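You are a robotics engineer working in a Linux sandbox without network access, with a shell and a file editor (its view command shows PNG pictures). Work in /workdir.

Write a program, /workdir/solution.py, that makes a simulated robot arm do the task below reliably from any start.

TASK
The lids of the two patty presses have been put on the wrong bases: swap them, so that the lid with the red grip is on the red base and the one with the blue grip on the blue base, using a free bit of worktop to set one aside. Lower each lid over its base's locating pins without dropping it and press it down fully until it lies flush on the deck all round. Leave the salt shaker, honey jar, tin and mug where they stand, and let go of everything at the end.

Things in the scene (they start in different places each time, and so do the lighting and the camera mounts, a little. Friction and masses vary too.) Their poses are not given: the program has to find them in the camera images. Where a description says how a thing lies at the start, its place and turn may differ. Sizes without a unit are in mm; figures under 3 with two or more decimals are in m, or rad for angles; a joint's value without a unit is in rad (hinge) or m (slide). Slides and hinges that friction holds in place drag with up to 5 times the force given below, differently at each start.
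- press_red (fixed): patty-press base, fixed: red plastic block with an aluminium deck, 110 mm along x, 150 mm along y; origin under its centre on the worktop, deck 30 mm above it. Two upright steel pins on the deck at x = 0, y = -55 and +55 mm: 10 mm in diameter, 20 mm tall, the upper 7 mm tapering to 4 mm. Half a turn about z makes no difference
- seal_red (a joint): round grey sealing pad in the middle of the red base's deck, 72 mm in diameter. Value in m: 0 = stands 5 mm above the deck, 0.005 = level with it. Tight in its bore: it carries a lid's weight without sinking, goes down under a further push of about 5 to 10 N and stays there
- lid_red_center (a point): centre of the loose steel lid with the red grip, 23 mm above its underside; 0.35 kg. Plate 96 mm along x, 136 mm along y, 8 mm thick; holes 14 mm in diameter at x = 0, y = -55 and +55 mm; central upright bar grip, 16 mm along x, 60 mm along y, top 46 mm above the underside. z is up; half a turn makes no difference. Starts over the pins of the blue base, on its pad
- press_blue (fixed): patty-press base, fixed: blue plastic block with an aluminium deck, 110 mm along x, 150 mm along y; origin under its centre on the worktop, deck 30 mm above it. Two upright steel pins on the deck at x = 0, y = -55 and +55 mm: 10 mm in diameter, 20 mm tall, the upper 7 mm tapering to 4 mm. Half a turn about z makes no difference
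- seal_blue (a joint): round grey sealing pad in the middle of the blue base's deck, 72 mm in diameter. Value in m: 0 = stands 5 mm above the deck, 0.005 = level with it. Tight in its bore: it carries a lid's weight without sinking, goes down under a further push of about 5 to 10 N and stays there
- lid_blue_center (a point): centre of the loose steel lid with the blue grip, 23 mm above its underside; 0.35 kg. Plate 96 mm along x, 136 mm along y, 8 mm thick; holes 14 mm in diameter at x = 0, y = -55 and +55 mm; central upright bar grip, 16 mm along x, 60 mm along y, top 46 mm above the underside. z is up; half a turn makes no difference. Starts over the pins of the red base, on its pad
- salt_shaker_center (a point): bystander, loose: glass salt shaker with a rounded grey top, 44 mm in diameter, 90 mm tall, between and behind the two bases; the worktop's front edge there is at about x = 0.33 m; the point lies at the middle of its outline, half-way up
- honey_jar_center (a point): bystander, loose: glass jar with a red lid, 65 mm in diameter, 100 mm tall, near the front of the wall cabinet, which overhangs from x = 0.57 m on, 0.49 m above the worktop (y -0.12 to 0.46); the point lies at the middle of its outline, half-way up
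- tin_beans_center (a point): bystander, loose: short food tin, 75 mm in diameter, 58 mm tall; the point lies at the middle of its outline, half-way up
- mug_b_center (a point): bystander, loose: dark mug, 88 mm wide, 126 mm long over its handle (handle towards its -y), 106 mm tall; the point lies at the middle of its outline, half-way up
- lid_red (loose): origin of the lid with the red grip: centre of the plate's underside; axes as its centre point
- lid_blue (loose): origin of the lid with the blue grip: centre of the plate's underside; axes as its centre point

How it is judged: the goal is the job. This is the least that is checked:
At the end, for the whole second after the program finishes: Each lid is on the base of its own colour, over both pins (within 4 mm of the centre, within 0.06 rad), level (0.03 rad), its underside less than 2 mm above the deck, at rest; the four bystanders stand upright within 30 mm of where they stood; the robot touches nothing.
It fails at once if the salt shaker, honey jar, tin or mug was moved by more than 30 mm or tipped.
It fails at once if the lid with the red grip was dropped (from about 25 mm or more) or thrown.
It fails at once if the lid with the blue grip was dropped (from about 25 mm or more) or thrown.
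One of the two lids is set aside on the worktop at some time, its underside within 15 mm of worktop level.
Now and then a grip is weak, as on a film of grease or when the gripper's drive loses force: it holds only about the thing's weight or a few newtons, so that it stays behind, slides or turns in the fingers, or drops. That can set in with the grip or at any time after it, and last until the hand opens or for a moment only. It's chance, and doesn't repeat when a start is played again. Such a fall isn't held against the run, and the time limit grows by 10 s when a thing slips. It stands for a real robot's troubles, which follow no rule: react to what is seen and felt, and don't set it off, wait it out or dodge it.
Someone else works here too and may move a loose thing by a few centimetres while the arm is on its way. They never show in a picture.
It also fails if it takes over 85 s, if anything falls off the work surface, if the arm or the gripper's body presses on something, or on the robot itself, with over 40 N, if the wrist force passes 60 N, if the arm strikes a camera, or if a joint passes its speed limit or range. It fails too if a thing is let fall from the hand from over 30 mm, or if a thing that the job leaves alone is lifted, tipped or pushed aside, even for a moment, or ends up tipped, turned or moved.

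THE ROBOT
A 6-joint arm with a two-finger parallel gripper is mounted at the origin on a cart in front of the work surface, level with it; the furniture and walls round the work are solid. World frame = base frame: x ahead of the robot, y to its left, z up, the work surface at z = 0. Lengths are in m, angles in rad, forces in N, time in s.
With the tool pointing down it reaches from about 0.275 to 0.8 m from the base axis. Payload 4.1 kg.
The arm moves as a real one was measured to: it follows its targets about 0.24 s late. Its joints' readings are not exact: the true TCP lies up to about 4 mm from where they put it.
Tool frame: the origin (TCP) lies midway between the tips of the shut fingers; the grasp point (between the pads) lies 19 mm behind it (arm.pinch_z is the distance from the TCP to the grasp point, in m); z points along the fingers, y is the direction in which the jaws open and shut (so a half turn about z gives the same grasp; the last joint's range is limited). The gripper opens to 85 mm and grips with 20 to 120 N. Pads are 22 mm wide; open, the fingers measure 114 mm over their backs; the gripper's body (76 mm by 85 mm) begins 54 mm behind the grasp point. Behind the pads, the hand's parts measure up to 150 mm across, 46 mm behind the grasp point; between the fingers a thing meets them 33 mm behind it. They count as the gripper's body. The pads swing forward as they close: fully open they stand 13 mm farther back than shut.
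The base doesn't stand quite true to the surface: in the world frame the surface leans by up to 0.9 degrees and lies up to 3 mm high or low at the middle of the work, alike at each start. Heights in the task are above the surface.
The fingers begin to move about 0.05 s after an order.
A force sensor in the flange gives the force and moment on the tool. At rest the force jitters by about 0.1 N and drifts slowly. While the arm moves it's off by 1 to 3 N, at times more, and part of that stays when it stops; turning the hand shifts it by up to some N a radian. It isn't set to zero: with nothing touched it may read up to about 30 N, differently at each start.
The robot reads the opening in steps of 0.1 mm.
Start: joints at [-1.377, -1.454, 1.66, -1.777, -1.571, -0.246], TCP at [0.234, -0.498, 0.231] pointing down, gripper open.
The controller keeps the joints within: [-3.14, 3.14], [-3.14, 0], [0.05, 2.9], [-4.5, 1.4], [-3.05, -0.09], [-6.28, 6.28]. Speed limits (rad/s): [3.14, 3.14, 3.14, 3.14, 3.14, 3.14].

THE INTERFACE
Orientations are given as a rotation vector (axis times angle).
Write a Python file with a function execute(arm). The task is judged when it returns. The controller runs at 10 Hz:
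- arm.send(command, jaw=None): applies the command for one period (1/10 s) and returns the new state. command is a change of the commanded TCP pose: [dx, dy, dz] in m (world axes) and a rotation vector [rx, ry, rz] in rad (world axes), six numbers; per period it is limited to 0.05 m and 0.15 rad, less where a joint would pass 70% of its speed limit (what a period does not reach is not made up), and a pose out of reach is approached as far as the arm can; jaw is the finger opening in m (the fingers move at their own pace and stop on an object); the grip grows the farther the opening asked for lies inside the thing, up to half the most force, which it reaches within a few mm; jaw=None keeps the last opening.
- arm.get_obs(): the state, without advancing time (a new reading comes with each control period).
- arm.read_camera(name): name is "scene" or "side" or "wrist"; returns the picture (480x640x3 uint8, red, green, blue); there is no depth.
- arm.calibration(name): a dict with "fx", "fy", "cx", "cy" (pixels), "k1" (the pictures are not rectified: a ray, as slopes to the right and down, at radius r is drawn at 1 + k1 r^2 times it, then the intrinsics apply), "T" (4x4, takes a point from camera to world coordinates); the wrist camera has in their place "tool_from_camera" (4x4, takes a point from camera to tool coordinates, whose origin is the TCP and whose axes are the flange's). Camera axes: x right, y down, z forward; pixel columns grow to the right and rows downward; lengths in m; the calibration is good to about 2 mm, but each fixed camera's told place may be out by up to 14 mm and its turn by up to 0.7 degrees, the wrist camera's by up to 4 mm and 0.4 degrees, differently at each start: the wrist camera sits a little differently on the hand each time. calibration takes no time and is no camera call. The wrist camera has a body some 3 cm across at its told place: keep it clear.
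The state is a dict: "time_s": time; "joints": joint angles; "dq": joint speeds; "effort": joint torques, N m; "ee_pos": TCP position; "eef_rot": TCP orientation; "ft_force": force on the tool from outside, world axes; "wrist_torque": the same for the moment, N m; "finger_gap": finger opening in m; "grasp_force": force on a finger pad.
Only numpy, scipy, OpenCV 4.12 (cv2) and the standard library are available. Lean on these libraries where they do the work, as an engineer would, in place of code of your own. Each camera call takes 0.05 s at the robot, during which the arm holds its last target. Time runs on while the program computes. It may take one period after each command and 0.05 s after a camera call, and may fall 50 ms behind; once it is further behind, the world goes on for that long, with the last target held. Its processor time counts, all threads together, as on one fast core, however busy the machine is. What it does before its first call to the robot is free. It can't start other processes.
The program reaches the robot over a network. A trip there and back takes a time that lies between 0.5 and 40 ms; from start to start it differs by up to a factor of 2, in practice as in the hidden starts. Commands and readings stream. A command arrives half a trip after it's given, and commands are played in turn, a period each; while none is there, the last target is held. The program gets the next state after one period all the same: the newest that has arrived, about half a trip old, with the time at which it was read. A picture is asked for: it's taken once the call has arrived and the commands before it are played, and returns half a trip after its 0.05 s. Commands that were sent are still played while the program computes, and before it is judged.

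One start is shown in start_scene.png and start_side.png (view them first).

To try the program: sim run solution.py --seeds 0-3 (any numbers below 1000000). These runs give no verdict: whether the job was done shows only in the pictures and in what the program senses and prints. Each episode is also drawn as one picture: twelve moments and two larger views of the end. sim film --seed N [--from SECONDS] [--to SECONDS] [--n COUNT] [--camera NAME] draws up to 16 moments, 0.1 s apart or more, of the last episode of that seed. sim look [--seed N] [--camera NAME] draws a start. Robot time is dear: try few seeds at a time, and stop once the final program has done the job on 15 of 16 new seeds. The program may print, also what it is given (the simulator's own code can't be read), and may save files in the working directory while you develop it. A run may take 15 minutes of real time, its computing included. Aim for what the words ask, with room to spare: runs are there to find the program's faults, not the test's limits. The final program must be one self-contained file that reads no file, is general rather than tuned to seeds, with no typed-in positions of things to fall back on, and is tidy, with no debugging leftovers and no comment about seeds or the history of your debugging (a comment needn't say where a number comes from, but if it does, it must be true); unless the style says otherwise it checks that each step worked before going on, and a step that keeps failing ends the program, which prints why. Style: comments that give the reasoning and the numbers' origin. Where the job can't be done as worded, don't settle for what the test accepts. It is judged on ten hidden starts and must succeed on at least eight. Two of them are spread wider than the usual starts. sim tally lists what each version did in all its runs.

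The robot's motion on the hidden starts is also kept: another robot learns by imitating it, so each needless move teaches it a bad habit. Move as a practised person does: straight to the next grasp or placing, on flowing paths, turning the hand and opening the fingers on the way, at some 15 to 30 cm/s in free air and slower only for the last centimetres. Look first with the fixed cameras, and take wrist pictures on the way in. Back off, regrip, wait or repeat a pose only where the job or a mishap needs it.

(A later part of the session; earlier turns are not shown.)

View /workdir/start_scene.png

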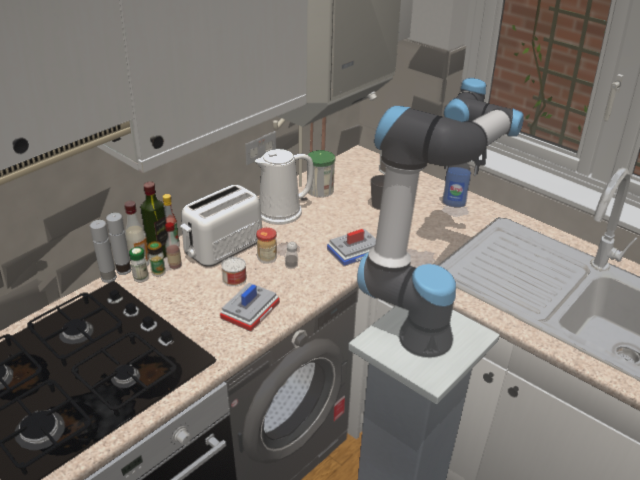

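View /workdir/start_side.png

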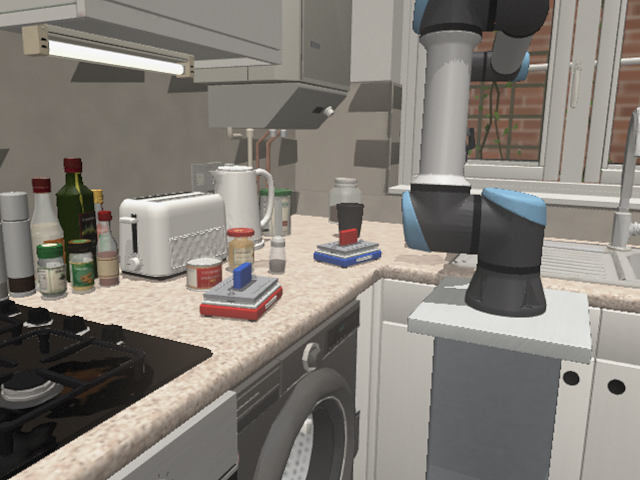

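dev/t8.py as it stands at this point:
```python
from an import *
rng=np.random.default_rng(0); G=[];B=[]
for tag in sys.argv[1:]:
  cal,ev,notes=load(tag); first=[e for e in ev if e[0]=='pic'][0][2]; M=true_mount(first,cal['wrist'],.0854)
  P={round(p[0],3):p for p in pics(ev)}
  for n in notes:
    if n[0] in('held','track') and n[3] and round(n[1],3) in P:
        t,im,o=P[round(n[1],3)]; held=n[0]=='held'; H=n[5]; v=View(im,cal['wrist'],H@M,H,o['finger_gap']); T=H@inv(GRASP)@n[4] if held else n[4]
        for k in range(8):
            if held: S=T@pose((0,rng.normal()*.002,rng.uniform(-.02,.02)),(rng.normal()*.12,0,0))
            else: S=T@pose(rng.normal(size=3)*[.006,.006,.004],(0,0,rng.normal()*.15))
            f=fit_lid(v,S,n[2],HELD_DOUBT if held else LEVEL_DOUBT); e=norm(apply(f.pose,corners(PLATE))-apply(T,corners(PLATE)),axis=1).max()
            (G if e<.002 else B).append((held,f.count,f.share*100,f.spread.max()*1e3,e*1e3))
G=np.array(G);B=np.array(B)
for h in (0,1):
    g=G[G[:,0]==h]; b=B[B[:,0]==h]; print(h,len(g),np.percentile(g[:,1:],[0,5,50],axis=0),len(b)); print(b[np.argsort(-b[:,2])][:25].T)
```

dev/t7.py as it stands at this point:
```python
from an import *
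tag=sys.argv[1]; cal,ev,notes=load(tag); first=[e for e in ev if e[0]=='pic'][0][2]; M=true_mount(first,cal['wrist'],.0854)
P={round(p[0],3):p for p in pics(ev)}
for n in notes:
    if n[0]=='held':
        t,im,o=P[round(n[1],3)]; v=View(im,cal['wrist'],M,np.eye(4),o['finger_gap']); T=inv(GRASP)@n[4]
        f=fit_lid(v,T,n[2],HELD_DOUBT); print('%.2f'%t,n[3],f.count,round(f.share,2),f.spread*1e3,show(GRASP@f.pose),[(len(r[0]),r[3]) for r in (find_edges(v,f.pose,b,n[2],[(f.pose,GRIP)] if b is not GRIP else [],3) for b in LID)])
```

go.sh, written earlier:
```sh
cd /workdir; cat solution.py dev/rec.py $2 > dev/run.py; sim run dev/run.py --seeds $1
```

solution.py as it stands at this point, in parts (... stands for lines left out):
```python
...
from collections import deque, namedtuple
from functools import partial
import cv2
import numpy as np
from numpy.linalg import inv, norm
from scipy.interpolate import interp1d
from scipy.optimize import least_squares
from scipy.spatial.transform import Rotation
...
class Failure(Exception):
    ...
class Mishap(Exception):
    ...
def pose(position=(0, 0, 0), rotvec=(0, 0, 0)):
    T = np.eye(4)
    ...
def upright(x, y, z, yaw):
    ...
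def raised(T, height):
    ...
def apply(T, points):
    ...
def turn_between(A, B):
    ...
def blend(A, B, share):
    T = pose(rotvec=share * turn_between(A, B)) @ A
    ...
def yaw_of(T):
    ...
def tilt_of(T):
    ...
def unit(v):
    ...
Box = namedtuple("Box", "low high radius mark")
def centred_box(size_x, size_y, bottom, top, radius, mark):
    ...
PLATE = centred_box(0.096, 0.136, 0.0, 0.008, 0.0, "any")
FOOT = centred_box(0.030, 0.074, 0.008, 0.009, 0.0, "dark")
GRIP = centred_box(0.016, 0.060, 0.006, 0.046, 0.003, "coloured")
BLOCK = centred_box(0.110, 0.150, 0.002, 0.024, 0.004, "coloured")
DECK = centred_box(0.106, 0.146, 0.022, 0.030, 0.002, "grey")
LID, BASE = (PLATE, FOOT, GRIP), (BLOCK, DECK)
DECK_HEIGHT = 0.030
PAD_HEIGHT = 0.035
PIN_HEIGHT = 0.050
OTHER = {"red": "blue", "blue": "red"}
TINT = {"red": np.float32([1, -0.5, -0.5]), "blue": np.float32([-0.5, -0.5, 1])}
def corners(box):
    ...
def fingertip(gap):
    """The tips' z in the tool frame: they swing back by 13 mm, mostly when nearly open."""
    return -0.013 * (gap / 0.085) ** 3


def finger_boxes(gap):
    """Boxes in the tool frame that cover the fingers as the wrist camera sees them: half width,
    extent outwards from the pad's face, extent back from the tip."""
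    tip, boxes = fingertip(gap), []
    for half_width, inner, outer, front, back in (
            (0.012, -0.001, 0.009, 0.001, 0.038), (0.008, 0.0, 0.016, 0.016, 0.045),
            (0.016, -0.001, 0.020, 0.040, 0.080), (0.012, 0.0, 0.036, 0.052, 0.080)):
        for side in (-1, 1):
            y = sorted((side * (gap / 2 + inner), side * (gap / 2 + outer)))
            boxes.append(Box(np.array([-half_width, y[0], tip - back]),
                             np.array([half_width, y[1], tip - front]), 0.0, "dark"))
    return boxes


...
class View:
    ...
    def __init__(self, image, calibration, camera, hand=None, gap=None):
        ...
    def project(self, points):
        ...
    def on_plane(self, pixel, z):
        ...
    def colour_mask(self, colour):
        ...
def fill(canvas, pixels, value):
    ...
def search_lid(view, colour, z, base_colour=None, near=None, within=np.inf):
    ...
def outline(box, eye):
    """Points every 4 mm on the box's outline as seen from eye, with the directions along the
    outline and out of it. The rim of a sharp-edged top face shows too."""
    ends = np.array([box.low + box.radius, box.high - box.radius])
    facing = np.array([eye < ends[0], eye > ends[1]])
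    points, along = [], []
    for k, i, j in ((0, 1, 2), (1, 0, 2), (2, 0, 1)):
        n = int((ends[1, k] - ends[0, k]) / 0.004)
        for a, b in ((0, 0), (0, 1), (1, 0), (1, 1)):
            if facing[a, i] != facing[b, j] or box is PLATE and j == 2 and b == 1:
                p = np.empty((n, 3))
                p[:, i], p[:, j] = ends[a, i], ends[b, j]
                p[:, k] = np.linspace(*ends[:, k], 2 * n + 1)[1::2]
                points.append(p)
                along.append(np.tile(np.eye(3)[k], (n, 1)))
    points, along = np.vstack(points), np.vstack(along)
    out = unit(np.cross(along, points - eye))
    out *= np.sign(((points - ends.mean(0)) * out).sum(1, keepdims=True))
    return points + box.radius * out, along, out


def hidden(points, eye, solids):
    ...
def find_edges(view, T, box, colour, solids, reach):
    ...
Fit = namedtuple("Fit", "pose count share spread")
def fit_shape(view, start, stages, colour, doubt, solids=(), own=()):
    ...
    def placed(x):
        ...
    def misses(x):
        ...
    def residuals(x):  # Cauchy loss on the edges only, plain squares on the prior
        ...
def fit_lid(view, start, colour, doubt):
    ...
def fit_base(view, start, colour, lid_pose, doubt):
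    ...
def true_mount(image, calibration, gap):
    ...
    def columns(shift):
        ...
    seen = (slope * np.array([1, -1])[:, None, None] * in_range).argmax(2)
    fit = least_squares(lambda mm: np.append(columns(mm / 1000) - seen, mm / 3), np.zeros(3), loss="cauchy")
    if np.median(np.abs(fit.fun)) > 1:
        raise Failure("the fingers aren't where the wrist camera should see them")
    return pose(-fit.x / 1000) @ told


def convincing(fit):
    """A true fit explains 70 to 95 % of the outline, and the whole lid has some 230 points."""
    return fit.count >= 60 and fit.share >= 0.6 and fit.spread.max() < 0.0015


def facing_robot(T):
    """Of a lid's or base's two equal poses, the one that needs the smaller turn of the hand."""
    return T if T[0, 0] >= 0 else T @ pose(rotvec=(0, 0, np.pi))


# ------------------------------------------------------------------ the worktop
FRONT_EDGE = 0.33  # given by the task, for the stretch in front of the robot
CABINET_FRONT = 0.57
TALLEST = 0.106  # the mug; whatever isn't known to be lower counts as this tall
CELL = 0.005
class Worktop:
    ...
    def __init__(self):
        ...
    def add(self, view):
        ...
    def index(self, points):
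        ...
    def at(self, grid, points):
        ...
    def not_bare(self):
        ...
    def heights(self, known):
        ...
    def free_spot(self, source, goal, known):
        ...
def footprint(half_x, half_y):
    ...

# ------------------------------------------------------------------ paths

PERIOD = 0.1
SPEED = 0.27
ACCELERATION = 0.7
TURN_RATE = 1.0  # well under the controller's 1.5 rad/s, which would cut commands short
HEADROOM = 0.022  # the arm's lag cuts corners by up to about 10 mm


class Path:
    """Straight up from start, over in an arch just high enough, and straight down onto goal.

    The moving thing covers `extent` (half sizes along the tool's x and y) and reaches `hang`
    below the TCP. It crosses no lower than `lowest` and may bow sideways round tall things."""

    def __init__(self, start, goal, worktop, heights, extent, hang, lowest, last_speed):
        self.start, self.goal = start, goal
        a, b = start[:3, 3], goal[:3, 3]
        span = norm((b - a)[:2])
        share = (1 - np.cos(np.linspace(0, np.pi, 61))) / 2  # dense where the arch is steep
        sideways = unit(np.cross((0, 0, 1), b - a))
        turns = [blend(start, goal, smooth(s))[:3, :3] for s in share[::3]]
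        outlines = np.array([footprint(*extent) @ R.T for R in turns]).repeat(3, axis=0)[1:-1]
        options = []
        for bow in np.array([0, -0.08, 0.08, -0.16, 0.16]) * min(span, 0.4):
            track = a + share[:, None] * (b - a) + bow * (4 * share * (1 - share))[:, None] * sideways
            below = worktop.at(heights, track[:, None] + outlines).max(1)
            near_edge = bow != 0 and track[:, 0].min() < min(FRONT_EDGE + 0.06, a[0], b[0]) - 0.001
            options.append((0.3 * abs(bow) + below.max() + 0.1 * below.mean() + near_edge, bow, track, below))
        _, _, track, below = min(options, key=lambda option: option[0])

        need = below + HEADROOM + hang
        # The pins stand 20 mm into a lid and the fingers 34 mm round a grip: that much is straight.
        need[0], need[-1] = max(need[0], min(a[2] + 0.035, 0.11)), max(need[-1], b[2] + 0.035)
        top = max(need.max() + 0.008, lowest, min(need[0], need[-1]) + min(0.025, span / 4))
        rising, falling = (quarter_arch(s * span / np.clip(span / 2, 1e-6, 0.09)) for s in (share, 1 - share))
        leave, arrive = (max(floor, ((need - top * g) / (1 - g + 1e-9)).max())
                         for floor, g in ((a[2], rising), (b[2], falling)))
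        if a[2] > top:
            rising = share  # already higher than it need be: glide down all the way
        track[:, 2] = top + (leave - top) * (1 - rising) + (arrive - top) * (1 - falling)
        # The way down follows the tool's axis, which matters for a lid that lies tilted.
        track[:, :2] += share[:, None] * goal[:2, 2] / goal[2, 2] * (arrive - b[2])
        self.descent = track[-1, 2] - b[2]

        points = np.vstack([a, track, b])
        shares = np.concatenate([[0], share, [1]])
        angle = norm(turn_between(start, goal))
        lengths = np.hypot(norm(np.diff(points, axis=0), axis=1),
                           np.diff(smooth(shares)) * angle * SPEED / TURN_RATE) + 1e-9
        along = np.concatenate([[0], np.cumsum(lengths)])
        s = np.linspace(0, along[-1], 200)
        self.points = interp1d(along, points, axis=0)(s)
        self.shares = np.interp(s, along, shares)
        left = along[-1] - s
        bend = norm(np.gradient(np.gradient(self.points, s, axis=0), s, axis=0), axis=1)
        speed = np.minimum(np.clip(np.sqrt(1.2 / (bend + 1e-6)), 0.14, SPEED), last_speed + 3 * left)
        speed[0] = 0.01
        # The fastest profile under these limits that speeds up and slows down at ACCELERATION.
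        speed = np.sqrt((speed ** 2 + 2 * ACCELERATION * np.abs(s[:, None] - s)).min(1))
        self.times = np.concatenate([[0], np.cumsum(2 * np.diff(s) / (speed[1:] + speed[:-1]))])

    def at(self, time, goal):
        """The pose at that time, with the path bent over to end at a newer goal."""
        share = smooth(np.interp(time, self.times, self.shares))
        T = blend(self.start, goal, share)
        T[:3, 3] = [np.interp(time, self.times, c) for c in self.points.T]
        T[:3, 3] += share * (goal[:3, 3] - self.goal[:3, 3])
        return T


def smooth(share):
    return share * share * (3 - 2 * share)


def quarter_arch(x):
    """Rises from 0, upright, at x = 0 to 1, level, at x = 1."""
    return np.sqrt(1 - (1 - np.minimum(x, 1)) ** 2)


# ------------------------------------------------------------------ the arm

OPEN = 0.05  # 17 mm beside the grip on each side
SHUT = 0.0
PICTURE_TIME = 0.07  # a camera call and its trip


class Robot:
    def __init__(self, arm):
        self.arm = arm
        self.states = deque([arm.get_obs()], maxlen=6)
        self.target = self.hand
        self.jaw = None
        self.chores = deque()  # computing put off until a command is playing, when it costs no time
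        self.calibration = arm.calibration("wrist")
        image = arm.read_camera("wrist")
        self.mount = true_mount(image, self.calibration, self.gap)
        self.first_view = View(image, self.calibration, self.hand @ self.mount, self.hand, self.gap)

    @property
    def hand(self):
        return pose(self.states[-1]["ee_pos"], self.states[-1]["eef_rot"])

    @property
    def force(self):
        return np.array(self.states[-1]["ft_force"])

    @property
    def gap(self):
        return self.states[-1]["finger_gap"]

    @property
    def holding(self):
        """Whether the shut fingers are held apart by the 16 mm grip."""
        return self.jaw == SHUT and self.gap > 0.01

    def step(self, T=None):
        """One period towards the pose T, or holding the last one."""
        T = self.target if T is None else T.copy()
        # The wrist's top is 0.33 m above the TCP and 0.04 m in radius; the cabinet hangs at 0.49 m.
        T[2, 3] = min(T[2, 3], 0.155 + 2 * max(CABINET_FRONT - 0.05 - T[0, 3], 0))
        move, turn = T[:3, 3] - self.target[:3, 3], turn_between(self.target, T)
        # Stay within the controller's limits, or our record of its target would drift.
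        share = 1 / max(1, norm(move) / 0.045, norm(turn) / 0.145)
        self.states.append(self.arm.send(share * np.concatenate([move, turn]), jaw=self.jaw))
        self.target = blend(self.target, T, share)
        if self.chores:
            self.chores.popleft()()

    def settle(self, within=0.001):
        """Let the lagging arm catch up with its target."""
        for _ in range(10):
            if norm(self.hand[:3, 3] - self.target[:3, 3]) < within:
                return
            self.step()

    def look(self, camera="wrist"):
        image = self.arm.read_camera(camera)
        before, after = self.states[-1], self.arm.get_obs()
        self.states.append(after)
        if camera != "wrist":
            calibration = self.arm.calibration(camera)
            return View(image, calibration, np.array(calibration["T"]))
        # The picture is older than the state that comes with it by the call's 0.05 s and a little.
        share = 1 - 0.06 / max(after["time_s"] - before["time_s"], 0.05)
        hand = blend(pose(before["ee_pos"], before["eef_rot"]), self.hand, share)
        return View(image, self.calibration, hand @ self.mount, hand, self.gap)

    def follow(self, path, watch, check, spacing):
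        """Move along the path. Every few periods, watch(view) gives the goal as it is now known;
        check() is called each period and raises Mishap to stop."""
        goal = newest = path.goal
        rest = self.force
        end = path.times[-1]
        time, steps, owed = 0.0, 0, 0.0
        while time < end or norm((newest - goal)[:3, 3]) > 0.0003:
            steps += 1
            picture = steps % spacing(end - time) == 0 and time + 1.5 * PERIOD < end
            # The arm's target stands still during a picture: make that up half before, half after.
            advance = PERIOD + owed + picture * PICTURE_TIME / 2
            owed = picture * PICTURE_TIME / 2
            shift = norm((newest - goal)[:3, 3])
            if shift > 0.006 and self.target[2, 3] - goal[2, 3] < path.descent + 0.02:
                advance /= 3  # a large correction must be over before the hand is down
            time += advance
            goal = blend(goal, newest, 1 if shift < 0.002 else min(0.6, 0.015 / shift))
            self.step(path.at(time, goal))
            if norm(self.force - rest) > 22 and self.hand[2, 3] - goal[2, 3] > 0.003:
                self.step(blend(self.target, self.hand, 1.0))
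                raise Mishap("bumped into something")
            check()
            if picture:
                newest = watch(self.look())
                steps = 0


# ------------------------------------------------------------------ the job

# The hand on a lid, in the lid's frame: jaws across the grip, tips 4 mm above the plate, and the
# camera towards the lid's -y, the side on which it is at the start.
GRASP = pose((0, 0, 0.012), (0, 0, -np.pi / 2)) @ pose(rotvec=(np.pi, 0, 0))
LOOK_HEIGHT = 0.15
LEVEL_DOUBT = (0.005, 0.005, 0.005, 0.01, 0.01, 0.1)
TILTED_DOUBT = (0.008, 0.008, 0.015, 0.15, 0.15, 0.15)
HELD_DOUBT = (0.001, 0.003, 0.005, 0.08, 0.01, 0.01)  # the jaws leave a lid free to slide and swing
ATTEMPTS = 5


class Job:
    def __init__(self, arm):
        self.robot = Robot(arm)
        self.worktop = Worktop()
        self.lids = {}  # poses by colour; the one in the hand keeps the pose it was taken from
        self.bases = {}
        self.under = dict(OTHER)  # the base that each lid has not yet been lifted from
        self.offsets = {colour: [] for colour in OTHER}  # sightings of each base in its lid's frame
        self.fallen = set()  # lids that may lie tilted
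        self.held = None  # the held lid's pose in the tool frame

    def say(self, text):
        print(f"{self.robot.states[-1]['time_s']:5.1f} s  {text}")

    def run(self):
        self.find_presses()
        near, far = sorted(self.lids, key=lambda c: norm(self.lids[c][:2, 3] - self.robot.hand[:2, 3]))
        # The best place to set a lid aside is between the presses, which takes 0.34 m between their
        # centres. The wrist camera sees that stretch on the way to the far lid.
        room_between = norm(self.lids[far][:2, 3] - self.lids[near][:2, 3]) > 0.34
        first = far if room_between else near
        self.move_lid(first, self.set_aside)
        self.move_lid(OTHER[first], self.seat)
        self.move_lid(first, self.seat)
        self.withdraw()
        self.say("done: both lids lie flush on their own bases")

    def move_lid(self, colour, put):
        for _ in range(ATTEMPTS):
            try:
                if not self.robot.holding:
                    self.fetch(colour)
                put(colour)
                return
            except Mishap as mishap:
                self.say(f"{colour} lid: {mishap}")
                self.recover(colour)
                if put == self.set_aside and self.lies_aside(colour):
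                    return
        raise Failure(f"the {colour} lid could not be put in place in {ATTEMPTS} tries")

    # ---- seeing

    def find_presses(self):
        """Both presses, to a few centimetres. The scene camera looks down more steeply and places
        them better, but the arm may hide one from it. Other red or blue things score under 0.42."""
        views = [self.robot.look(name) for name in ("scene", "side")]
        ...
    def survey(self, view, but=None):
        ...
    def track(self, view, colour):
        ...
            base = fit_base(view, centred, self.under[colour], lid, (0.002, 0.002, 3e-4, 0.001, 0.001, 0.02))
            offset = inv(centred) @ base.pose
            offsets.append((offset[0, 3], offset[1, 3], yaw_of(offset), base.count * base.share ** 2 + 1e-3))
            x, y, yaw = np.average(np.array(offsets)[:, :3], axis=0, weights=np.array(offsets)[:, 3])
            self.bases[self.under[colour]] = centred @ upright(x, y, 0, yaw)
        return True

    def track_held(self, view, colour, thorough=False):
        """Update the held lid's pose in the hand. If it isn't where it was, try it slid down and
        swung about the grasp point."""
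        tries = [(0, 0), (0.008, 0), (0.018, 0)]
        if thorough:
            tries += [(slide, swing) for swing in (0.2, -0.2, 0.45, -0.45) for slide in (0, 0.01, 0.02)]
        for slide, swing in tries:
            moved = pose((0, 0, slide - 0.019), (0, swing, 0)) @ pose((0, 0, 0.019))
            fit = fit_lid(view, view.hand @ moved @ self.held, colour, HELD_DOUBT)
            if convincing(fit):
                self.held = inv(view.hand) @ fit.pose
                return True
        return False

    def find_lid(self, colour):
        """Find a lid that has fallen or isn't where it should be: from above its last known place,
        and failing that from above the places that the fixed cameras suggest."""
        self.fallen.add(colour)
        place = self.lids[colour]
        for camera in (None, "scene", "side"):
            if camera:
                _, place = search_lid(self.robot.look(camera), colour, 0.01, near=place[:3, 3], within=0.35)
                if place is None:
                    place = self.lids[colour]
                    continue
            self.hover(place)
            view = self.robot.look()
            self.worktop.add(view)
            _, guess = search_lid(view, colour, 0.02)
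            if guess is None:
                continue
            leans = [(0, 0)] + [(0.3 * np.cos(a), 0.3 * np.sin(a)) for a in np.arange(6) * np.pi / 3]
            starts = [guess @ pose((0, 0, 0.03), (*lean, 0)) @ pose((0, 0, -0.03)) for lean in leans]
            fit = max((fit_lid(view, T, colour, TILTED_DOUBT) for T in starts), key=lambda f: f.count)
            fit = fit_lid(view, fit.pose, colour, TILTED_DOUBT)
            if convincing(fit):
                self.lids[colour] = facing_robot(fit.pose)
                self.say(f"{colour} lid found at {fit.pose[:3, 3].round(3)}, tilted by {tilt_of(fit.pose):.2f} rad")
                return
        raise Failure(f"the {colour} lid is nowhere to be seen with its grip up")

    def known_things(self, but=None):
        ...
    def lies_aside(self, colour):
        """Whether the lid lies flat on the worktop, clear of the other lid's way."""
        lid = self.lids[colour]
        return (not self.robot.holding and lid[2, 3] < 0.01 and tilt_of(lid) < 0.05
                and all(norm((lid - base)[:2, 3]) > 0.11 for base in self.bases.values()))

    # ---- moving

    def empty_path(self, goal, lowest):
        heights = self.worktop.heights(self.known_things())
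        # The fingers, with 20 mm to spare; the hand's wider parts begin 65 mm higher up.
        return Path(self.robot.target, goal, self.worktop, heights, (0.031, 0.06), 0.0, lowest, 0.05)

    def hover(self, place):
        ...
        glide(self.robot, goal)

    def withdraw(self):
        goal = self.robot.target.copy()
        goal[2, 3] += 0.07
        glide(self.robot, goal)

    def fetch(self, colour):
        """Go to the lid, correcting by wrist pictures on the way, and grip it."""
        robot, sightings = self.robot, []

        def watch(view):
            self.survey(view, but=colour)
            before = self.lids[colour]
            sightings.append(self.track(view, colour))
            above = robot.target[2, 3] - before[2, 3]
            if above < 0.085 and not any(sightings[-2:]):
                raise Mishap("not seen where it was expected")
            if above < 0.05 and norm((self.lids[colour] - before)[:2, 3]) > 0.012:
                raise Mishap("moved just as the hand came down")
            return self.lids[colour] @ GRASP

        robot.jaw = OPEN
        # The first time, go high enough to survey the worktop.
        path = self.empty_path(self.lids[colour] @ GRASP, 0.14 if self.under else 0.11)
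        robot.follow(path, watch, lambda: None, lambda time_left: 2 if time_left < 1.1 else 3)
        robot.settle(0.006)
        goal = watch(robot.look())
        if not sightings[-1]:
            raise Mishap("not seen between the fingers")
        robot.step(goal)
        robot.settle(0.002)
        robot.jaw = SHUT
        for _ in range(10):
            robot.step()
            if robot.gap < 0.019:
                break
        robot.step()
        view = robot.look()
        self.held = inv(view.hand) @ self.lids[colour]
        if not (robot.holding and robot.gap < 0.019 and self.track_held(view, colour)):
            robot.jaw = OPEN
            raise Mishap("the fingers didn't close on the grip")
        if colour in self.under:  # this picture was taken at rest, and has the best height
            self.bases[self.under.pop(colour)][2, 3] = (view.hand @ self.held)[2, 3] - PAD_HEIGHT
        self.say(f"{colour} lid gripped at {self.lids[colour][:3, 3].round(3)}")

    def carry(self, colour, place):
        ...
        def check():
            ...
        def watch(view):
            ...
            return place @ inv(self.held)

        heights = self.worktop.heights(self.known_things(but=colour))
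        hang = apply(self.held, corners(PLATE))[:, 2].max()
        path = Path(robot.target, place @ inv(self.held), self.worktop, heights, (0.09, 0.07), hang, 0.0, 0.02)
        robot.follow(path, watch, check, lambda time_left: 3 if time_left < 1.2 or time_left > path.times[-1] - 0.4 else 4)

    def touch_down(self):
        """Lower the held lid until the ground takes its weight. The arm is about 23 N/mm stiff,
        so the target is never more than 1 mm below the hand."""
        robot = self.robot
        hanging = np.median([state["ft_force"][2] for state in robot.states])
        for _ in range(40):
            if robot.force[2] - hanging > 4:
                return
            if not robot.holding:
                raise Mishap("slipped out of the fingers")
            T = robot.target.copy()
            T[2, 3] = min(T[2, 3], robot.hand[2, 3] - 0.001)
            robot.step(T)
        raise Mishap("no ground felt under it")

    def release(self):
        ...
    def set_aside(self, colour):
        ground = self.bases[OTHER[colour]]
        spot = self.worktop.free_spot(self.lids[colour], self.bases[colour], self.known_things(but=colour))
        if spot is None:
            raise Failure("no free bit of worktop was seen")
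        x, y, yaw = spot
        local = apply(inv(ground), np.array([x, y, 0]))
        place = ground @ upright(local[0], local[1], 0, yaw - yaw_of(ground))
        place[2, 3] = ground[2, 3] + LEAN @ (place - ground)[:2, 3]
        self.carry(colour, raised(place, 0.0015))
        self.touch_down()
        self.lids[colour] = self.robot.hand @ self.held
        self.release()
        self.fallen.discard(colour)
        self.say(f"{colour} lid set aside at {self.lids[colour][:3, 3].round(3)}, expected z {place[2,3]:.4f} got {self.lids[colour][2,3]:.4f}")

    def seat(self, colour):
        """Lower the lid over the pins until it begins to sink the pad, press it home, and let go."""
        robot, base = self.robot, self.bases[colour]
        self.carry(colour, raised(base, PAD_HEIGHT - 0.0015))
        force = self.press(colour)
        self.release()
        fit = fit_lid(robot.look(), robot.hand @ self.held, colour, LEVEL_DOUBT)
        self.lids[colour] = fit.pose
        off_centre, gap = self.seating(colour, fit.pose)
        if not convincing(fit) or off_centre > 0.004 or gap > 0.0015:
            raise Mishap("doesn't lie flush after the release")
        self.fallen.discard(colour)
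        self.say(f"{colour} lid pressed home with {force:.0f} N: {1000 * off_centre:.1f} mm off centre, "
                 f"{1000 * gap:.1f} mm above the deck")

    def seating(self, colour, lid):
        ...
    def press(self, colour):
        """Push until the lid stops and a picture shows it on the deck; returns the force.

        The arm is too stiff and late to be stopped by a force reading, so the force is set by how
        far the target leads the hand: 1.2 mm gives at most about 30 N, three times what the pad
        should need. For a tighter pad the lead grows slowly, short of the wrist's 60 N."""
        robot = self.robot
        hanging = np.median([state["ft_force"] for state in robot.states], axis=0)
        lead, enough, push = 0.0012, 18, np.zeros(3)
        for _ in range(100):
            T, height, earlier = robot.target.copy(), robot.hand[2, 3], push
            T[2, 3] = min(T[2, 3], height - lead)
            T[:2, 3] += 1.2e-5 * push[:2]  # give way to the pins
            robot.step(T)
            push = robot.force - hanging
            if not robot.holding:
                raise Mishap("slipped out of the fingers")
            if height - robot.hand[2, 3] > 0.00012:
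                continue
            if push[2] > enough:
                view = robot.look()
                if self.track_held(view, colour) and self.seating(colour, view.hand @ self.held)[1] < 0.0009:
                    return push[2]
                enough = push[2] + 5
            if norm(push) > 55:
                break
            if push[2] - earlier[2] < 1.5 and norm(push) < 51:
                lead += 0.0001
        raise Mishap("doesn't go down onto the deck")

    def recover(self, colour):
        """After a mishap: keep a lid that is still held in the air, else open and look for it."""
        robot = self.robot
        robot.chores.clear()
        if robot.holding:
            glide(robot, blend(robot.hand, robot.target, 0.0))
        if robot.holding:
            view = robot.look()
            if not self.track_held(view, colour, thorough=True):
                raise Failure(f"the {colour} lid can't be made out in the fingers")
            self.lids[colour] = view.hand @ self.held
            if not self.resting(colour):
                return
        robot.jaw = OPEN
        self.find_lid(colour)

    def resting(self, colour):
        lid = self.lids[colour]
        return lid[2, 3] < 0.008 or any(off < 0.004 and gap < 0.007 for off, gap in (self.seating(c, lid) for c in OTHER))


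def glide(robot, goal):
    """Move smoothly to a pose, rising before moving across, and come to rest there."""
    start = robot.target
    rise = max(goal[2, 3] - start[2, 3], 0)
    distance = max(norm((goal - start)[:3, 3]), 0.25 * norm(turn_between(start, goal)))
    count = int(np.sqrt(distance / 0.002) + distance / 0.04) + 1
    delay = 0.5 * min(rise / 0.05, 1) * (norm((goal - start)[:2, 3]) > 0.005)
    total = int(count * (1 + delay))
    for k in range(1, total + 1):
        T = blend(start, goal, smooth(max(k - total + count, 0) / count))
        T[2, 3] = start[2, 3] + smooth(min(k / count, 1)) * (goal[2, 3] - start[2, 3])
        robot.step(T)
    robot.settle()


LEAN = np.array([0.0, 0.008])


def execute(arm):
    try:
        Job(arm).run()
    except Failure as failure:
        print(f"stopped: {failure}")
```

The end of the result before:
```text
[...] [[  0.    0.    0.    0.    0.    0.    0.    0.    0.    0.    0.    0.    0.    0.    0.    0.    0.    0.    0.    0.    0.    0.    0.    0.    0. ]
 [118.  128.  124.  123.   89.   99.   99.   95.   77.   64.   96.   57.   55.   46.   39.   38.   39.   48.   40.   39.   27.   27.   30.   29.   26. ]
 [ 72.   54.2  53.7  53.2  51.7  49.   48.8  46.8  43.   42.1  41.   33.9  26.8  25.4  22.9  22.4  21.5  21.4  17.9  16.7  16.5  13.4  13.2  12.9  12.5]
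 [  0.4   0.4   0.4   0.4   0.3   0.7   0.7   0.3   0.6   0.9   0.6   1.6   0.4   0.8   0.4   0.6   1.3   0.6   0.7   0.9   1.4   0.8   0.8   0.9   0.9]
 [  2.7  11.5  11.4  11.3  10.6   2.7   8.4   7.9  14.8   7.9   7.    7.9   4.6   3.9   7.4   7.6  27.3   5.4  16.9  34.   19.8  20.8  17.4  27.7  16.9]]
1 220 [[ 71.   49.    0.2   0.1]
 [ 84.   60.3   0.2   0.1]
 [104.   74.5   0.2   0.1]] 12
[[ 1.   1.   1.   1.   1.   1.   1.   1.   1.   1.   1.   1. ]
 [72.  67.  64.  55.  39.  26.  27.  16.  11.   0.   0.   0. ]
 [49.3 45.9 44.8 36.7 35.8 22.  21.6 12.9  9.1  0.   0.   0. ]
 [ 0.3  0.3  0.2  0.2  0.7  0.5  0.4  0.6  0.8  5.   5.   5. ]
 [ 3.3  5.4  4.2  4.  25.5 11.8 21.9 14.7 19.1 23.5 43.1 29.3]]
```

```bash
cd /workdir; python3 - <<'E'
s=open('solution.py').read()
def rep(a,b,n=1):
    global s
    assert s.count(a)>=1,a
    s=s.replace(a,b)
rep('''    outline and out of it. The rim of a sharp-edged top face shows too."""''','''    outline and out of it. Of the thin plate, the rim of its top face is used instead."""''')
rep("if facing[a, i] != facing[b, j] or box is PLATE and j == 2 and b == 1:","if (j == 2 and b == 1) if box is PLATE else facing[a, i] != facing[b, j]:")
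open('solution.py','w').write(s)
E
python3 dev/t8.py 531233; python3 dev/t7.py 531233 | cut -c1-80
```

```text
0 74 [[ 97.   71.6   0.2   0. ]
 [ 98.   75.3   0.2   0.1]
 [140.5  84.8   0.3   0.6]] 38
[[  0.    0.    0.    0.    0.    0.    0.    0.    0.    0.    0.    0.    0.    0.    0.    0.    0.    0.    0.    0.    0.    0.    0.    0.    0. ]
 [143.  142.   89.  122.  125.  120.   99.   99.   64.   98.   76.   70.   50.   48.   31.   41.   28.   27.   34.   19.   26.   30.   29.   24.   24. ]
 [ 81.2  80.7  61.8  60.1  60.1  59.1  56.9  56.6  56.1  56.   50.3  34.   33.1  27.3  22.   20.9  20.1  19.   17.3  15.6  15.   14.6  14.5  14.5  13.7]
 [  0.2   0.2   0.3   0.4   0.4   0.5   0.7   0.7   0.8   0.4   0.6   0.8   0.7   0.6   1.5   0.7   1.8   0.7   0.8   2.    0.8   0.9   0.8   0.8   0.8]
 [  2.1   2.   10.6  11.5  11.6  12.3   2.7   8.4   7.5   6.1  14.8   7.2   8.2   5.3  27.6   5.4  10.1   7.9  16.7  16.7  21.1  33.6  17.4  34.1  10.1]]
1 219 [[63.  57.8  0.2  0.1]
 [67.9 60.7  0.2  0.2]
 [81.  74.1  0.2  0.5]] 13
[[ 1.   1.   1.   1.   1.   1.   1.   1.   1.   1.   1.   1.   1. ]
 [70.  62.  66.  67.  53.  39.  26.  27.  16.  11.   0.   0.   0. ]
 [59.3 57.9 56.9 56.8 43.4 35.8 22.  21.6 16.7 11.8  0.   0.   0. ]
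 [ 0.3  0.5  0.2  0.3  0.3  0.7  0.5  0.4  0.6  0.8  5.   5.   5. ]
 [ 3.1  2.2  4.6  5.4  4.  25.5 11.8 21.9 14.7 19.1 43.1 29.3 23.5]]
3.68 True 87 0.8 [0.1 0.2 0.2] [ 0.2  0.5 -0.9 -0.1  0.2 -0.1] [(54, 72), (21, 2
4.10 True 85 0.78 [0.1 0.2 0.2] [ 0.2  0.5 -1.1 -0.2  0.1 -0.1] [(57, 72), (21, 
4.57 True 84 0.77 [0.1 0.2 0.2] [ 0.2  0.6 -1.  -0.1  0.1 -0. ] [(57, 72), (21, 
4.94 True 84 0.77 [0.1 0.2 0.2] [ 0.2  0.5 -1.   0.1  0.1 -0.1] [(55, 72), (21, 
5.31 True 69 0.63 [0.1 0.2 0.4] [ 0.1  0.  -1.6 -0.7  0.1  0.2] [(57, 72), (21, 
5.68 True 79 0.72 [0.1 0.2 0.2] [ 0.2  0.2 -1.2 -0.2  0.  -0. ] [(69, 72), (21, 
13.94 True 81 0.74 [0.1 0.2 0.2] [ 0.2  0.5 -1.  -0.3  0.1  0.1] [(47, 72), (21,
14.32 False 58 0.53 [0.1 0.3 0.4] [ 0.2  0.7 -0.9  0.2  0.2 -0.1] [(27, 72), (21
15.28 True 81 0.75 [0.1 0.2 0.2] [ 0.2  0.5 -0.8 -0.2  0.   0. ] [(47, 71), (21,
15.66 True 81 0.75 [0.1 0.2 0.2] [ 0.2  0.5 -0.8 -0.2  0.   0. ] [(46, 71), (21,
16.12 True 80 0.74 [0.1 0.2 0.2] [ 0.2  0.6 -0.7 -0.   0.1  0. ] [(46, 71), (21,
16.59 True 81 0.75 [0.1 0.2 0.2] [ 0.2  0.6 -0.7  0.1  0.1  0. ] [(47, 71), (21,
17.07 True 85 0.78 [0.1 0.2 0.2] [ 0.2  0.4 -0.7 -0.3 -0.   0. ] [(52, 72), (21,
17.43 True 79 0.72 [0.1 0.2 0.3] [ 0.2  0.4 -0.8 -0.3  0.1 -0. ] [(47, 72), (21,
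17.81 True 81 0.74 [0.1 0.2 0.2] [ 0.2  0.3 -0.7 -0.4  0.1 -0.1] [(48, 72), (21,
18.18 True 88 0.81 [0.1 0.2 0.2] [ 0.2  0.3 -0.6 -0.1  0.1  0. ] [(55, 72), (21,
21.04 False 64 0.59 [0.1 0.2 0.4] [ 0.2  0.5 -0.4  0.4  0.3 -0.3] [(31, 71), (21
21.32 True 63 0.58 [0.1 0.2 0.4] [ 0.2  0.6 -0.6  0.5  0.4 -0.2] [(31, 71), (21,
26.64 True 84 0.77 [0.1 0.1 0.2] [ 0.1  0.1 -0.8 -0.1  0.2  0. ] [(72, 72), (21,
27.01 True 83 0.73 [0.1 0.1 0.2] [ 0.2  0.  -5.3 -0.3  0.1  0.1] [(73, 73), (21,
27.98 True 85 0.75 [0.1 0.2 0.2] [ 0.2  0.1 -5.2 -0.3  0.1  0. ] [(67, 73), (21,
28.35 True 86 0.75 [0.1 0.1 0.2] [ 0.2  0.1 -5.2 -0.2  0.1  0.1] [(70, 73), (21,
28.82 True 82 0.72 [0.1 0.1 0.2] [ 0.1 -0.  -5.4 -0.2  0.2  0.2] [(72, 75), (21,
29.29 True 74 0.66 [0.1 0.2 0.2] [ 0.2  0.4 -5.1 -0.   0.2  0. ] [(40, 72), (21,
29.76 False 67 0.6 [0.1 0.2 0.6] [ 0.2  0.5 -5.3 -0.1  0.2 -0. ] [(33, 72), (21,
30.93 True 68 0.61 [0.1 0.2 0.3] [ 0.2  0.4 -5.1  0.   0.2  0. ] [(41, 72), (21,
31.30 True 68 0.61 [0.1 0.2 0.3] [ 0.2  0.4 -5.1 -0.   0.2  0. ] [(38, 72), (21,
31.77 True 83 0.74 [0.1 0.2 0.2] [ 0.2  0.6 -5.2  0.1  0.2  0.1] [(48, 72), (21,
32.14 True 83 0.74 [0.1 0.2 0.2] [ 0.2  0.5 -5.3  0.   0.1  0.1] [(48, 72), (21,
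32.51 True 88 0.79 [0.1 0.2 0.2] [ 0.2  0.4 -5.3 -0.1  0.2  0.1] [(52, 72), (21,
32.88 True 83 0.74 [0.1 0.2 0.2] [ 0.2  0.5 -5.2 -0.1  0.1  0.1] [(48, 72), (21,
35.55 True 76 0.67 [0.1 0.2 0.3] [-0.   0.3 -5.2 -0.5  0.5  0.1] [(42, 73), (21,
```

```bash
cd /workdir; cat > dev/ed.py <<'E'
s=open('/workdir/solution.py').read()
def rep(a,b):
    global s
    assert s.count(a)==1,(s.count(a),a)
    s=s.replace(a,b)
def between(a,b,new):
    global s
    assert s.count(a)==1,a
    i=s.index(a); j=s.index(b,i); s=s[:i]+new+s[j:]
def save(): open('/workdir/solution.py','w').write(s)
E
cat > dev/e1.py <<'E'
from ed import *
rep('''    outline and out of it. Of the thin plate, the rim of its top face is used instead."""''','''    outline and out of it. On the plate, the rim of the top face shows too."""''')
rep("if (j == 2 and b == 1) if box is PLATE else facing[a, i] != facing[b, j]:","if facing[a, i] != facing[b, j] or box is PLATE and j == 2 and b == 1:")
between('def convincing(fit):','def facing_robot','''def convincing(fit, share=0.62):
    """On recorded pictures, true fits of a lying lid explained over 70 % of the outline and fits
    that were several millimetres out under 55 %. The whole outline has some 230 points."""
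    return fit.count >= 60 and fit.share >= share and fit.spread.max() < 0.0015


''')
rep("share = 1 - 0.06 / max","share = 1 - 0.055 / max")
between('class Path:','        points = np.vstack([a, track, b])','''def arch(start, goal, worktop, heights, extent, hang, lowest):
    """Points of an arch from above start to above goal that is just high enough, and how far
    across each one is, from 0 to 1.

    The moving thing covers `extent` (half sizes along the tool's x and y) and reaches `hang`
    below the TCP. The arch's top is at least `lowest`; it may bow sideways round tall things."""
    a, b = start[:3, 3], goal[:3, 3]
    span = norm((b - a)[:2])
    share = (1 - np.cos(np.linspace(0, np.pi, 41))) / 2  # dense where the arch is steep
    # The side margin tapers off at the ends, so that a neighbour that is being left behind, or is
    # not quite reached, doesn't count as one to be crossed.
    margins = np.minimum(SIDE_MARGIN, 0.006 + 0.6 * span * np.minimum(share, 1 - share))
    points = footprint(*(np.array(extent) + SIDE_MARGIN))
    outlines = np.array([np.clip(points, -np.append(extent, 0) - m, np.append(extent, 0) + m)
                         @ blend(start, goal, smooth(s))[:3, :3].T for s, m in zip(share, margins)])
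    sideways = unit(np.cross((0, 0, 1), b - a))
    options = []
    for bow in np.array([0, -0.08, 0.08, -0.16, 0.16]) * min(span, 0.4):
        track = a + share[:, None] * (b - a) + bow * (4 * share * (1 - share))[:, None] * sideways
        below = worktop.at(heights, track[:, None] + outlines).max(1)
        near_edge = bow != 0 and track[:, 0].min() < min(FRONT_EDGE + 0.06, a[0], b[0]) - 0.001
        options.append((0.3 * abs(bow) + below.max() + 0.1 * below.mean() + near_edge, track, below))
    _, track, below = min(options, key=lambda option: option[0])

    need = below + HEADROOM + hang
    # The pins stand 20 mm into a lid and the fingers 34 mm round a grip: that much is straight.
    need[0], need[-1] = max(need[0], min(a[2] + 0.035, 0.11)), max(need[-1], b[2] + 0.035)
    top = max(need.max() + 0.008, lowest, min(need[0], need[-1]) + min(0.025, span / 4))
    # Quarter ellipses, up to 90 mm wide, join the upright ends to the level middle.
    width = np.clip(span / 2, 1e-6, 0.09)
    rising, falling = (np.sqrt(1 - (1 - np.minimum(s * span / width, 1)) ** 2) for s in (share, 1 - share))
    leave, arrive = (max(floor, ((need - top * g) / (1 - g + 1e-9)).max())
                     for floor, g in ((a[2], rising), (b[2], falling)))
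    if a[2] > top:
        rising = share  # already higher than it need be: glide down all the way
    track[:, 2] = top + (leave - top) * (1 - rising) + (arrive - top) * (1 - falling)
    # The way down follows the tool's axis, which matters for a lid that lies tilted.
    track[:, :2] += share[:, None] * goal[:2, 2] / goal[2, 2] * (track[-1, 2] - b[2])
    return track, share


class Path:
    """Straight up from start, over in an arch and straight down onto goal, with its timing. If
    start is already above goal, it is only the way down."""

    def __init__(self, start, goal, last_speed, *surroundings):
        self.start, self.goal = start, goal
        a, b = start[:3, 3], goal[:3, 3]
        angle = norm(turn_between(start, goal))
        if norm((b - a)[:2]) < 0.003 and angle < 0.04:
            track, share = np.array([a, (*b[:2], (a[2] + b[2]) / 2)]), np.array([0, 1])
        else:
            track, share = arch(start, goal, *surroundings)
        self.descent = track[-1, 2] - b[2]

''')
rep('''[1]])
        angle = norm(turn_between(start, goal))
''','''[1]])
''')
rep('''        T[:3, 3] += share * (goal[:3, 3] - self.goal[:3, 3])
''','''        # A change of height applies at once: it may be a lid that now hangs lower in the fingers.
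        T[:3, 3] += (share, share, 1) * (goal[:3, 3] - self.goal[:3, 3])
''')
between('def quarter_arch','# ------------------------------------------------------------------ the arm','')
rep("cuts corners by up to about 10 mm\n","cuts corners by up to about 10 mm\nSIDE_MARGIN = 0.022\n")
rep("s = np.linspace(0, along[-1], 200)","s = np.linspace(0, along[-1], 200)")
rep("lengths = np.hypot(","lengths = np.hypot(")

between('    def move_lid(','    # ---- seeing','''    def move_lid(self, colour, aside=False):
        for _ in range(ATTEMPTS):
            try:
                if not self.robot.holding:
                    self.approach(colour)
                    if aside:
                        self.choose_spot(colour)
                    self.grip(colour)
                return self.set_aside(colour) if aside else self.seat(colour)
            except Mishap as mishap:
                self.say(f"{colour} lid: {mishap}")
                self.recover(colour)
                if aside and self.lies_aside(colour):
                    return None
        raise Failure(f"the {colour} lid could not be put in place in {ATTEMPTS} tries")

''')
rep('''        self.move_lid(first, self.set_aside)
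        self.move_lid(OTHER[first], self.seat)
        self.move_lid(first, self.seat)
''','''        self.move_lid(first, aside=True)
        self.move_lid(OTHER[first])
        self.move_lid(first)
''')
rep('''in the tool frame

    def say''','''in the tool frame
        self.taken_from = None  # its pose when it was gripped
        self.spot = None  # where the first lid is set aside

    def say''')
rep("  # poses by colour; the one in the hand keeps the pose it was taken from","  # last known poses, by colour")
between('    def track_held(','    def find_lid','''    def track_held(self, view, colour, thorough=False):
        """Update the held lid's pose in the hand. If it isn't where it was, try it slid down and
        swung about the grasp point. Seen from here the plate's two near edges merge and the
        background may be grey or coloured, so a true fit explains only 55 to 80 % of the outline."""
        tries = [(0, 0), (0.008, 0), (0.018, 0)]
        if thorough:
            tries += [(slide, swing) for swing in (0.2, -0.2, 0.45, -0.45) for slide in (0, 0.01, 0.02)]
        fits = []
        for slide, swing in tries:
            moved = pose((0, 0, slide - 0.019), (0, swing, 0)) @ pose((0, 0, 0.019))
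            fits.append(fit_lid(view, view.hand @ moved @ self.held, colour, HELD_DOUBT))
            unmoved = norm((inv(view.hand) @ fits[-1].pose - self.held)[:3, 3]) < 0.001
            if convincing(fits[-1], 0.45 if unmoved else 0.65):
                break
        fit = max(fits, key=lambda f: f.count)
        if not convincing(fit, 0.45 if unmoved else 0.52):
            return False
        self.held = inv(view.hand) @ fit.pose
        return True

''')
between('    def empty_path(','    def hover','')
between('    def fetch(','    def touch_down','''    def approach(self, colour):
        """Bring the open fingers round the lid's grip, correcting by wrist pictures on the way."""
        robot, sightings = self.robot, []

        def watch(view):
            self.survey(view, but=colour)
            before = self.lids[colour]
            sightings.append(self.track(view, colour))
            _, _, above = to_go = robot.target[:3, 3] - before[:3, 3]
            if norm(to_go[:2]) < 0.03 and above < 0.085 and not any(sightings[-2:]):
                raise Mishap("not seen where it was expected")
            if norm(to_go[:2]) < 0.03 and above < 0.05 and norm((self.lids[colour] - before)[:2, 3]) > 0.012:
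                raise Mishap("moved just as the hand came down")
            return self.lids[colour] @ GRASP

        robot.jaw = OPEN
        # Only the fingers need room: the hand's wider parts begin 65 mm higher up. While a press
        # is still to be found exactly, go high enough for a wide view.
        path = Path(robot.target, self.lids[colour] @ GRASP, 0.05, self.worktop,
                    self.worktop.heights(self.known_things()), (0.011, 0.04), 0.0, 0.14 if self.under else 0.11)
        robot.follow(path, watch, lambda: None, lambda time_left: 2 if time_left < 1.1 else 3)
        robot.settle(0.01)
        self.grasp = watch(robot.look())
        if not sightings[-1]:
            raise Mishap("not seen between the fingers")

    def choose_spot(self, colour):
        lid, ground = self.lids[colour], self.bases[OTHER[colour]]
        spot = self.worktop.free_spot(lid, self.bases[colour], self.known_things(but=colour))
        if spot is None:
            for share in (0.3, 0.6, 1.0):
                self.hover(blend(lid, self.bases[colour], share))
                self.worktop.add(self.robot.look())
            raise Mishap("no free bit of worktop seen yet")
        x, y, yaw = spot
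        self.spot = ground @ upright(0, 0, 0, yaw - yaw_of(ground))
        self.spot[:3, 3] = x, y, ground[2, 3] + SLOPE @ ((x, y) - ground[:2, 3])

    def grip(self, colour):
        robot = self.robot
        goal = self.lids[colour] @ GRASP
        if norm((goal - robot.target)[:3, 3]) > 0.002:
            glide(robot, goal)
        robot.jaw = SHUT
        for _ in range(10):
            robot.step(goal)
            if robot.states[-1]["grasp_force"] > 10 or robot.gap < 0.016:
                break
        view = robot.look()
        self.held = inv(view.hand) @ self.lids[colour]
        self.taken_from = self.lids[colour]
        if not (robot.holding and robot.gap < 0.019 and self.track_held(view, colour, thorough=True)):
            robot.jaw = OPEN
            raise Mishap("the fingers didn't close on the grip")
        if colour in self.under:  # this picture was taken at rest, and has the best height
            self.bases[self.under.pop(colour)][2, 3] = (view.hand @ self.held)[2, 3] - PAD_HEIGHT
        self.say(f"{colour} lid gripped at {self.lids[colour][:3, 3].round(3)}")

    def carry(self, colour, place):
        """Bring the held lid to a pose, watching it in the hand."""
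        robot, gripped, sightings = self.robot, self.held, [True]

        def check():
            if not robot.holding:
                raise Mishap("slipped out of the fingers")
            self.lids[colour] = robot.hand @ self.held

        def watch(view):
            before = self.held
            sightings.append(self.track_held(view, colour))
            if not any(sightings[-2:]) or not sightings[-1] and norm((self.lids[colour] - place)[:3, 3]) < 0.06:
                raise Mishap("moved in the fingers")
            slid = norm((self.held - gripped)[:3, 3])
            if slid > 0.007 and norm((view.hand @ self.held - self.taken_from)[:3, 3]) < 0.004:
                raise Mishap("stayed behind")
            if norm((self.held - before)[:3, 3]) > 0.002:
                self.say(f"{colour} lid has slid by {1000 * slid:.0f} mm in the fingers")
            return place @ inv(self.held)

        hang = apply(self.held, corners(PLATE))[:, 2].max()
        path = Path(robot.target, place @ inv(self.held), 0.025, self.worktop,
                    self.worktop.heights(self.known_things(but=colour)), PLATE.high[1::-1], hang, 0.0)
        robot.follow(path, watch, check, lambda time_left: 3)

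''')
rep("        self.grasp = watch(robot.look())","        watch(robot.look())")
between('''        ground = self.bases[OTHER[colour]]
        spot =''','        self.touch_down()','''        place = self.spot
        self.carry(colour, raised(place, 0.001))
''')
rep("raised(base, PAD_HEIGHT - 0.0015))","raised(base, PAD_HEIGHT - 0.001))")
between('''        hanging = np.median([state["ft_force"] for state in robot.states], axis=0)''','''            T[:2, 3] += 1.2e-5''','''        hanging = np.median([state["ft_force"] for state in robot.states], axis=0)
        robot.settle(0.004)
        # The lid may have slid since the last picture. With a new one, the hand can go briskly
        # until the lid is 0.5 mm above the deck.
        if not (robot.holding and self.track_held(robot.look(), colour)):
            raise Mishap("moved in the fingers")
        brisk_to = (raised(self.bases[colour], DECK_HEIGHT + 0.0005) @ inv(self.held))[2, 3]
        lead, enough, push = 0.0012, 18, np.zeros(3)
        for _ in range(150):
            T, height, earlier = robot.target.copy(), robot.hand[2, 3], push
            if norm(push) < 25:
                T[2, 3] = min(T[2, 3], max(brisk_to, T[2, 3] - 0.0012))
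            T[2, 3] = min(T[2, 3], height - lead)
''')
between('    def recover(','def glide','''    def recover(self, colour):
        """After a mishap: keep hold of a lid that hangs in the fingers, else open and find it."""
        robot = self.robot
        robot.chores.clear()
        if robot.force[2] - robot.states[0]["ft_force"][2] > 10 or robot.target[2, 3] < robot.hand[2, 3]:
            robot.step(pose((0, 0, max(robot.hand[2, 3] - robot.target[2, 3], 0))) @ robot.target)
        robot.settle(0.002)
        if robot.holding:
            view = robot.look()
            if not self.track_held(view, colour, thorough=True):
                raise Failure(f"the {colour} lid can't be made out in the fingers")
            self.lids[colour] = view.hand @ self.held
            if not self.resting(colour):
                return self.check_base(colour)
        robot.jaw = OPEN
        while robot.gap < OPEN - 0.005:
            robot.step()
        self.fallen.add(colour)
        view = robot.look()
        if not self.track(view, colour):
            self.find_lid(colour)

    def resting(self, colour):
        """Whether the held lid is on the worktop or a pad, so that the fingers may open."""
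        lid = self.lids[colour]
        on_pad = any(off < 0.004 and gap < 0.008 for off, gap in (self.seating(c, lid) for c in OTHER))
        return on_pad or lid[2, 3] - self.bases[colour][2, 3] < 0.006

    def check_base(self, colour):
        """If the held lid was stopped just above its base, lift it a little and measure anew."""
        off_centre, gap = self.seating(colour, self.lids[colour])
        if off_centre < 0.015 and gap < 0.03:
            glide(self.robot, pose((0, 0, 0.05 - gap)) @ self.robot.target)
            view = self.robot.look()
            fit = fit_base(view, self.bases[colour], colour, view.hand @ self.held,
                           (0.004, 0.004, 3e-4, 0.001, 0.001, 0.04))
            if fit.count >= 30:
                self.bases[colour] = fit.pose


''')
rep("        self.fallen.add(colour)\n        place =","        place =")
rep("        if robot.force[2] - robot.states[0][\"ft_force\"][2] > 10 or robot.target[2, 3] < robot.hand[2, 3]:\n            robot.step(pose((0, 0, max(robot.hand[2, 3] - robot.target[2, 3], 0))) @ robot.target)\n","        if robot.target[2, 3] < robot.hand[2, 3]:  # stop going down, or pressing\n            robot.step(pose((0, 0, robot.hand[2, 3] - robot.target[2, 3])) @ robot.target)\n")
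rep("        while robot.gap < OPEN - 0.005:\n            robot.step()\n","        for _ in range(4):\n            robot.step()\n")
rep("LEAN = np.array([0.0, 0.008])\n\n\n","")
rep("ATTEMPTS = 5\n","ATTEMPTS = 5\nSLOPE = np.array([0.0, 0.008])\n")
save()
E
python3 dev/e1.py && sed -i 's/a\[3\].copy()/a[4].copy()/' dev/rec.py && bash dev/go.sh 1-4
```

```text
seed 1: stopped at 85.00 s: out of time (85.0 s, 0.46 s of it while the program computed)
  peaks (forces smoothed over 0.04 s; joint_speed as a share of its limit): {'wrist_N': 54.98, 'joint_speed': 0.37}
  printed:
      5.3 s  red lid gripped at [0.508 0.218 0.042]
      8.4 s  red lid set aside at [ 0.46  -0.     0.006], expected z 0.0055 got 0.0055
     11.2 s  blue lid gripped at [ 0.487 -0.187  0.039]
     29.9 s  blue lid: doesn't go down onto the deck
     31.4 s  blue lid gripped at [0.508 0.217 0.037]
     47.2 s  blue lid: doesn't go down onto the deck
     48.8 s  blue lid gripped at [0.508 0.218 0.037]
     64.7 s  blue lid: doesn't go down onto the deck
     66.2 s  blue lid gripped at [0.508 0.218 0.037]
     82.1 s  blue lid: doesn't go down onto the deck
     83.6 s  blue lid gripped at [0.508 0.218 0.037]
seed 2: stopped at 95.01 s: out of time (95.01 s, 0.77 s of it while the program computed)
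  peaks (forces smoothed over 0.04 s; joint_speed as a share of its limit): {'wrist_N': 57.88, 'joint_speed': 0.37}
  printed:
      4.3 s  red lid gripped at [ 0.479 -0.134  0.038]
      6.8 s  red lid set aside at [ 0.35  -0.26   0.003], expected z 0.0018 got 0.0030
     10.8 s  blue lid gripped at [0.487 0.173 0.042]
     28.8 s  blue lid: doesn't go down onto the deck
     30.3 s  blue lid gripped at [ 0.477 -0.133  0.033]
     36.3 s  blue lid: doesn't go down onto the deck
     37.8 s  blue lid gripped at [ 0.478 -0.133  0.033]
     53.7 s  blue lid: doesn't go down onto the deck
     55.2 s  blue lid gripped at [ 0.477 -0.133  0.033]
     56.8 s  blue lid pressed home with 19 N: 0.4 mm off centre, 0.4 mm above the deck
     59.3 s  red lid gripped at [ 0.35  -0.26   0.003]
     59.7 s  red lid has slid by 6 mm in the fingers
     59.9 s  red lid: slipped out of the fingers
     62.3 s  red lid gripped at [ 0.35  -0.26   0.003]
     71.7 s  red lid: doesn't go down onto the deck
     73.1 s  red lid gripped at [0.485 0.174 0.037]
     79.8 s  red lid: doesn't go down onto the deck
     81.3 s  red lid gripped at [0.485 0.174 0.037]
seed 3: stopped at 7.47 s: the force at the wrist passed 60 N (7.47 s, 0.36 s of it while the program computed)
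  peaks (forces smoothed over 0.04 s; joint_speed as a share of its limit): {'wrist_N': 60.08, 'joint_speed': 0.38}
  printed:
      5.4 s  red lid gripped at [0.477 0.282 0.043]
seed 4: stopped at 43.53 s: the program stopped with an error, or used up its computing time (43.53 s, 0.33 s of it while the program computed)
  peaks (forces smoothed over 0.04 s; joint_speed as a share of its limit): {'wrist_N': 51.26, 'joint_speed': 0.39}
  printed:
    Traceback (most recent call last):
      File "/workdir/dev/run.py", line 1081, in execute
        pickle.dump((cal,r.ev,NOTES),open('dev/r_%s.pkl'%tag,'wb'))
        ~~~~~~~~~~~^^^^^^^^^^^^^^^^^^^^^^^^^^^^^^^^^^^^^^^^^^^^^^^^
    OSError: [Errno 27] File too large
      5.1 s  blue lid gripped at [0.441 0.196 0.042]
      8.3 s  blue lid set aside at [ 0.41  -0.03   0.005], expected z 0.0053 got 0.0049
     10.9 s  red lid gripped at [ 0.384 -0.213  0.038]
     15.8 s  red lid pressed home with 19 N: 0.1 mm off centre, 0.0 mm above the deck
     18.6 s  blue lid gripped at [ 0.41  -0.03   0.004]
     36.7 s  blue lid: doesn't go down onto the deck
     38.3 s  blue lid gripped at [ 0.383 -0.213  0.033]
     42.3 s  blue lid pressed home with 48 N: 0.9 mm off centre, 1.1 mm above the deck
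     43.5 s  done: both lids lie flush on their own bases
    tag 423592
seed 1 drawn, picture: /workdir/pics/film_10_1.png
seed 2 drawn, picture: /workdir/pics/film_10_2.png
seed 3 drawn, picture: /workdir/pics/film_10_3.png
seed 4 drawn, picture: /workdir/pics/film_10_4.png
4 run
```

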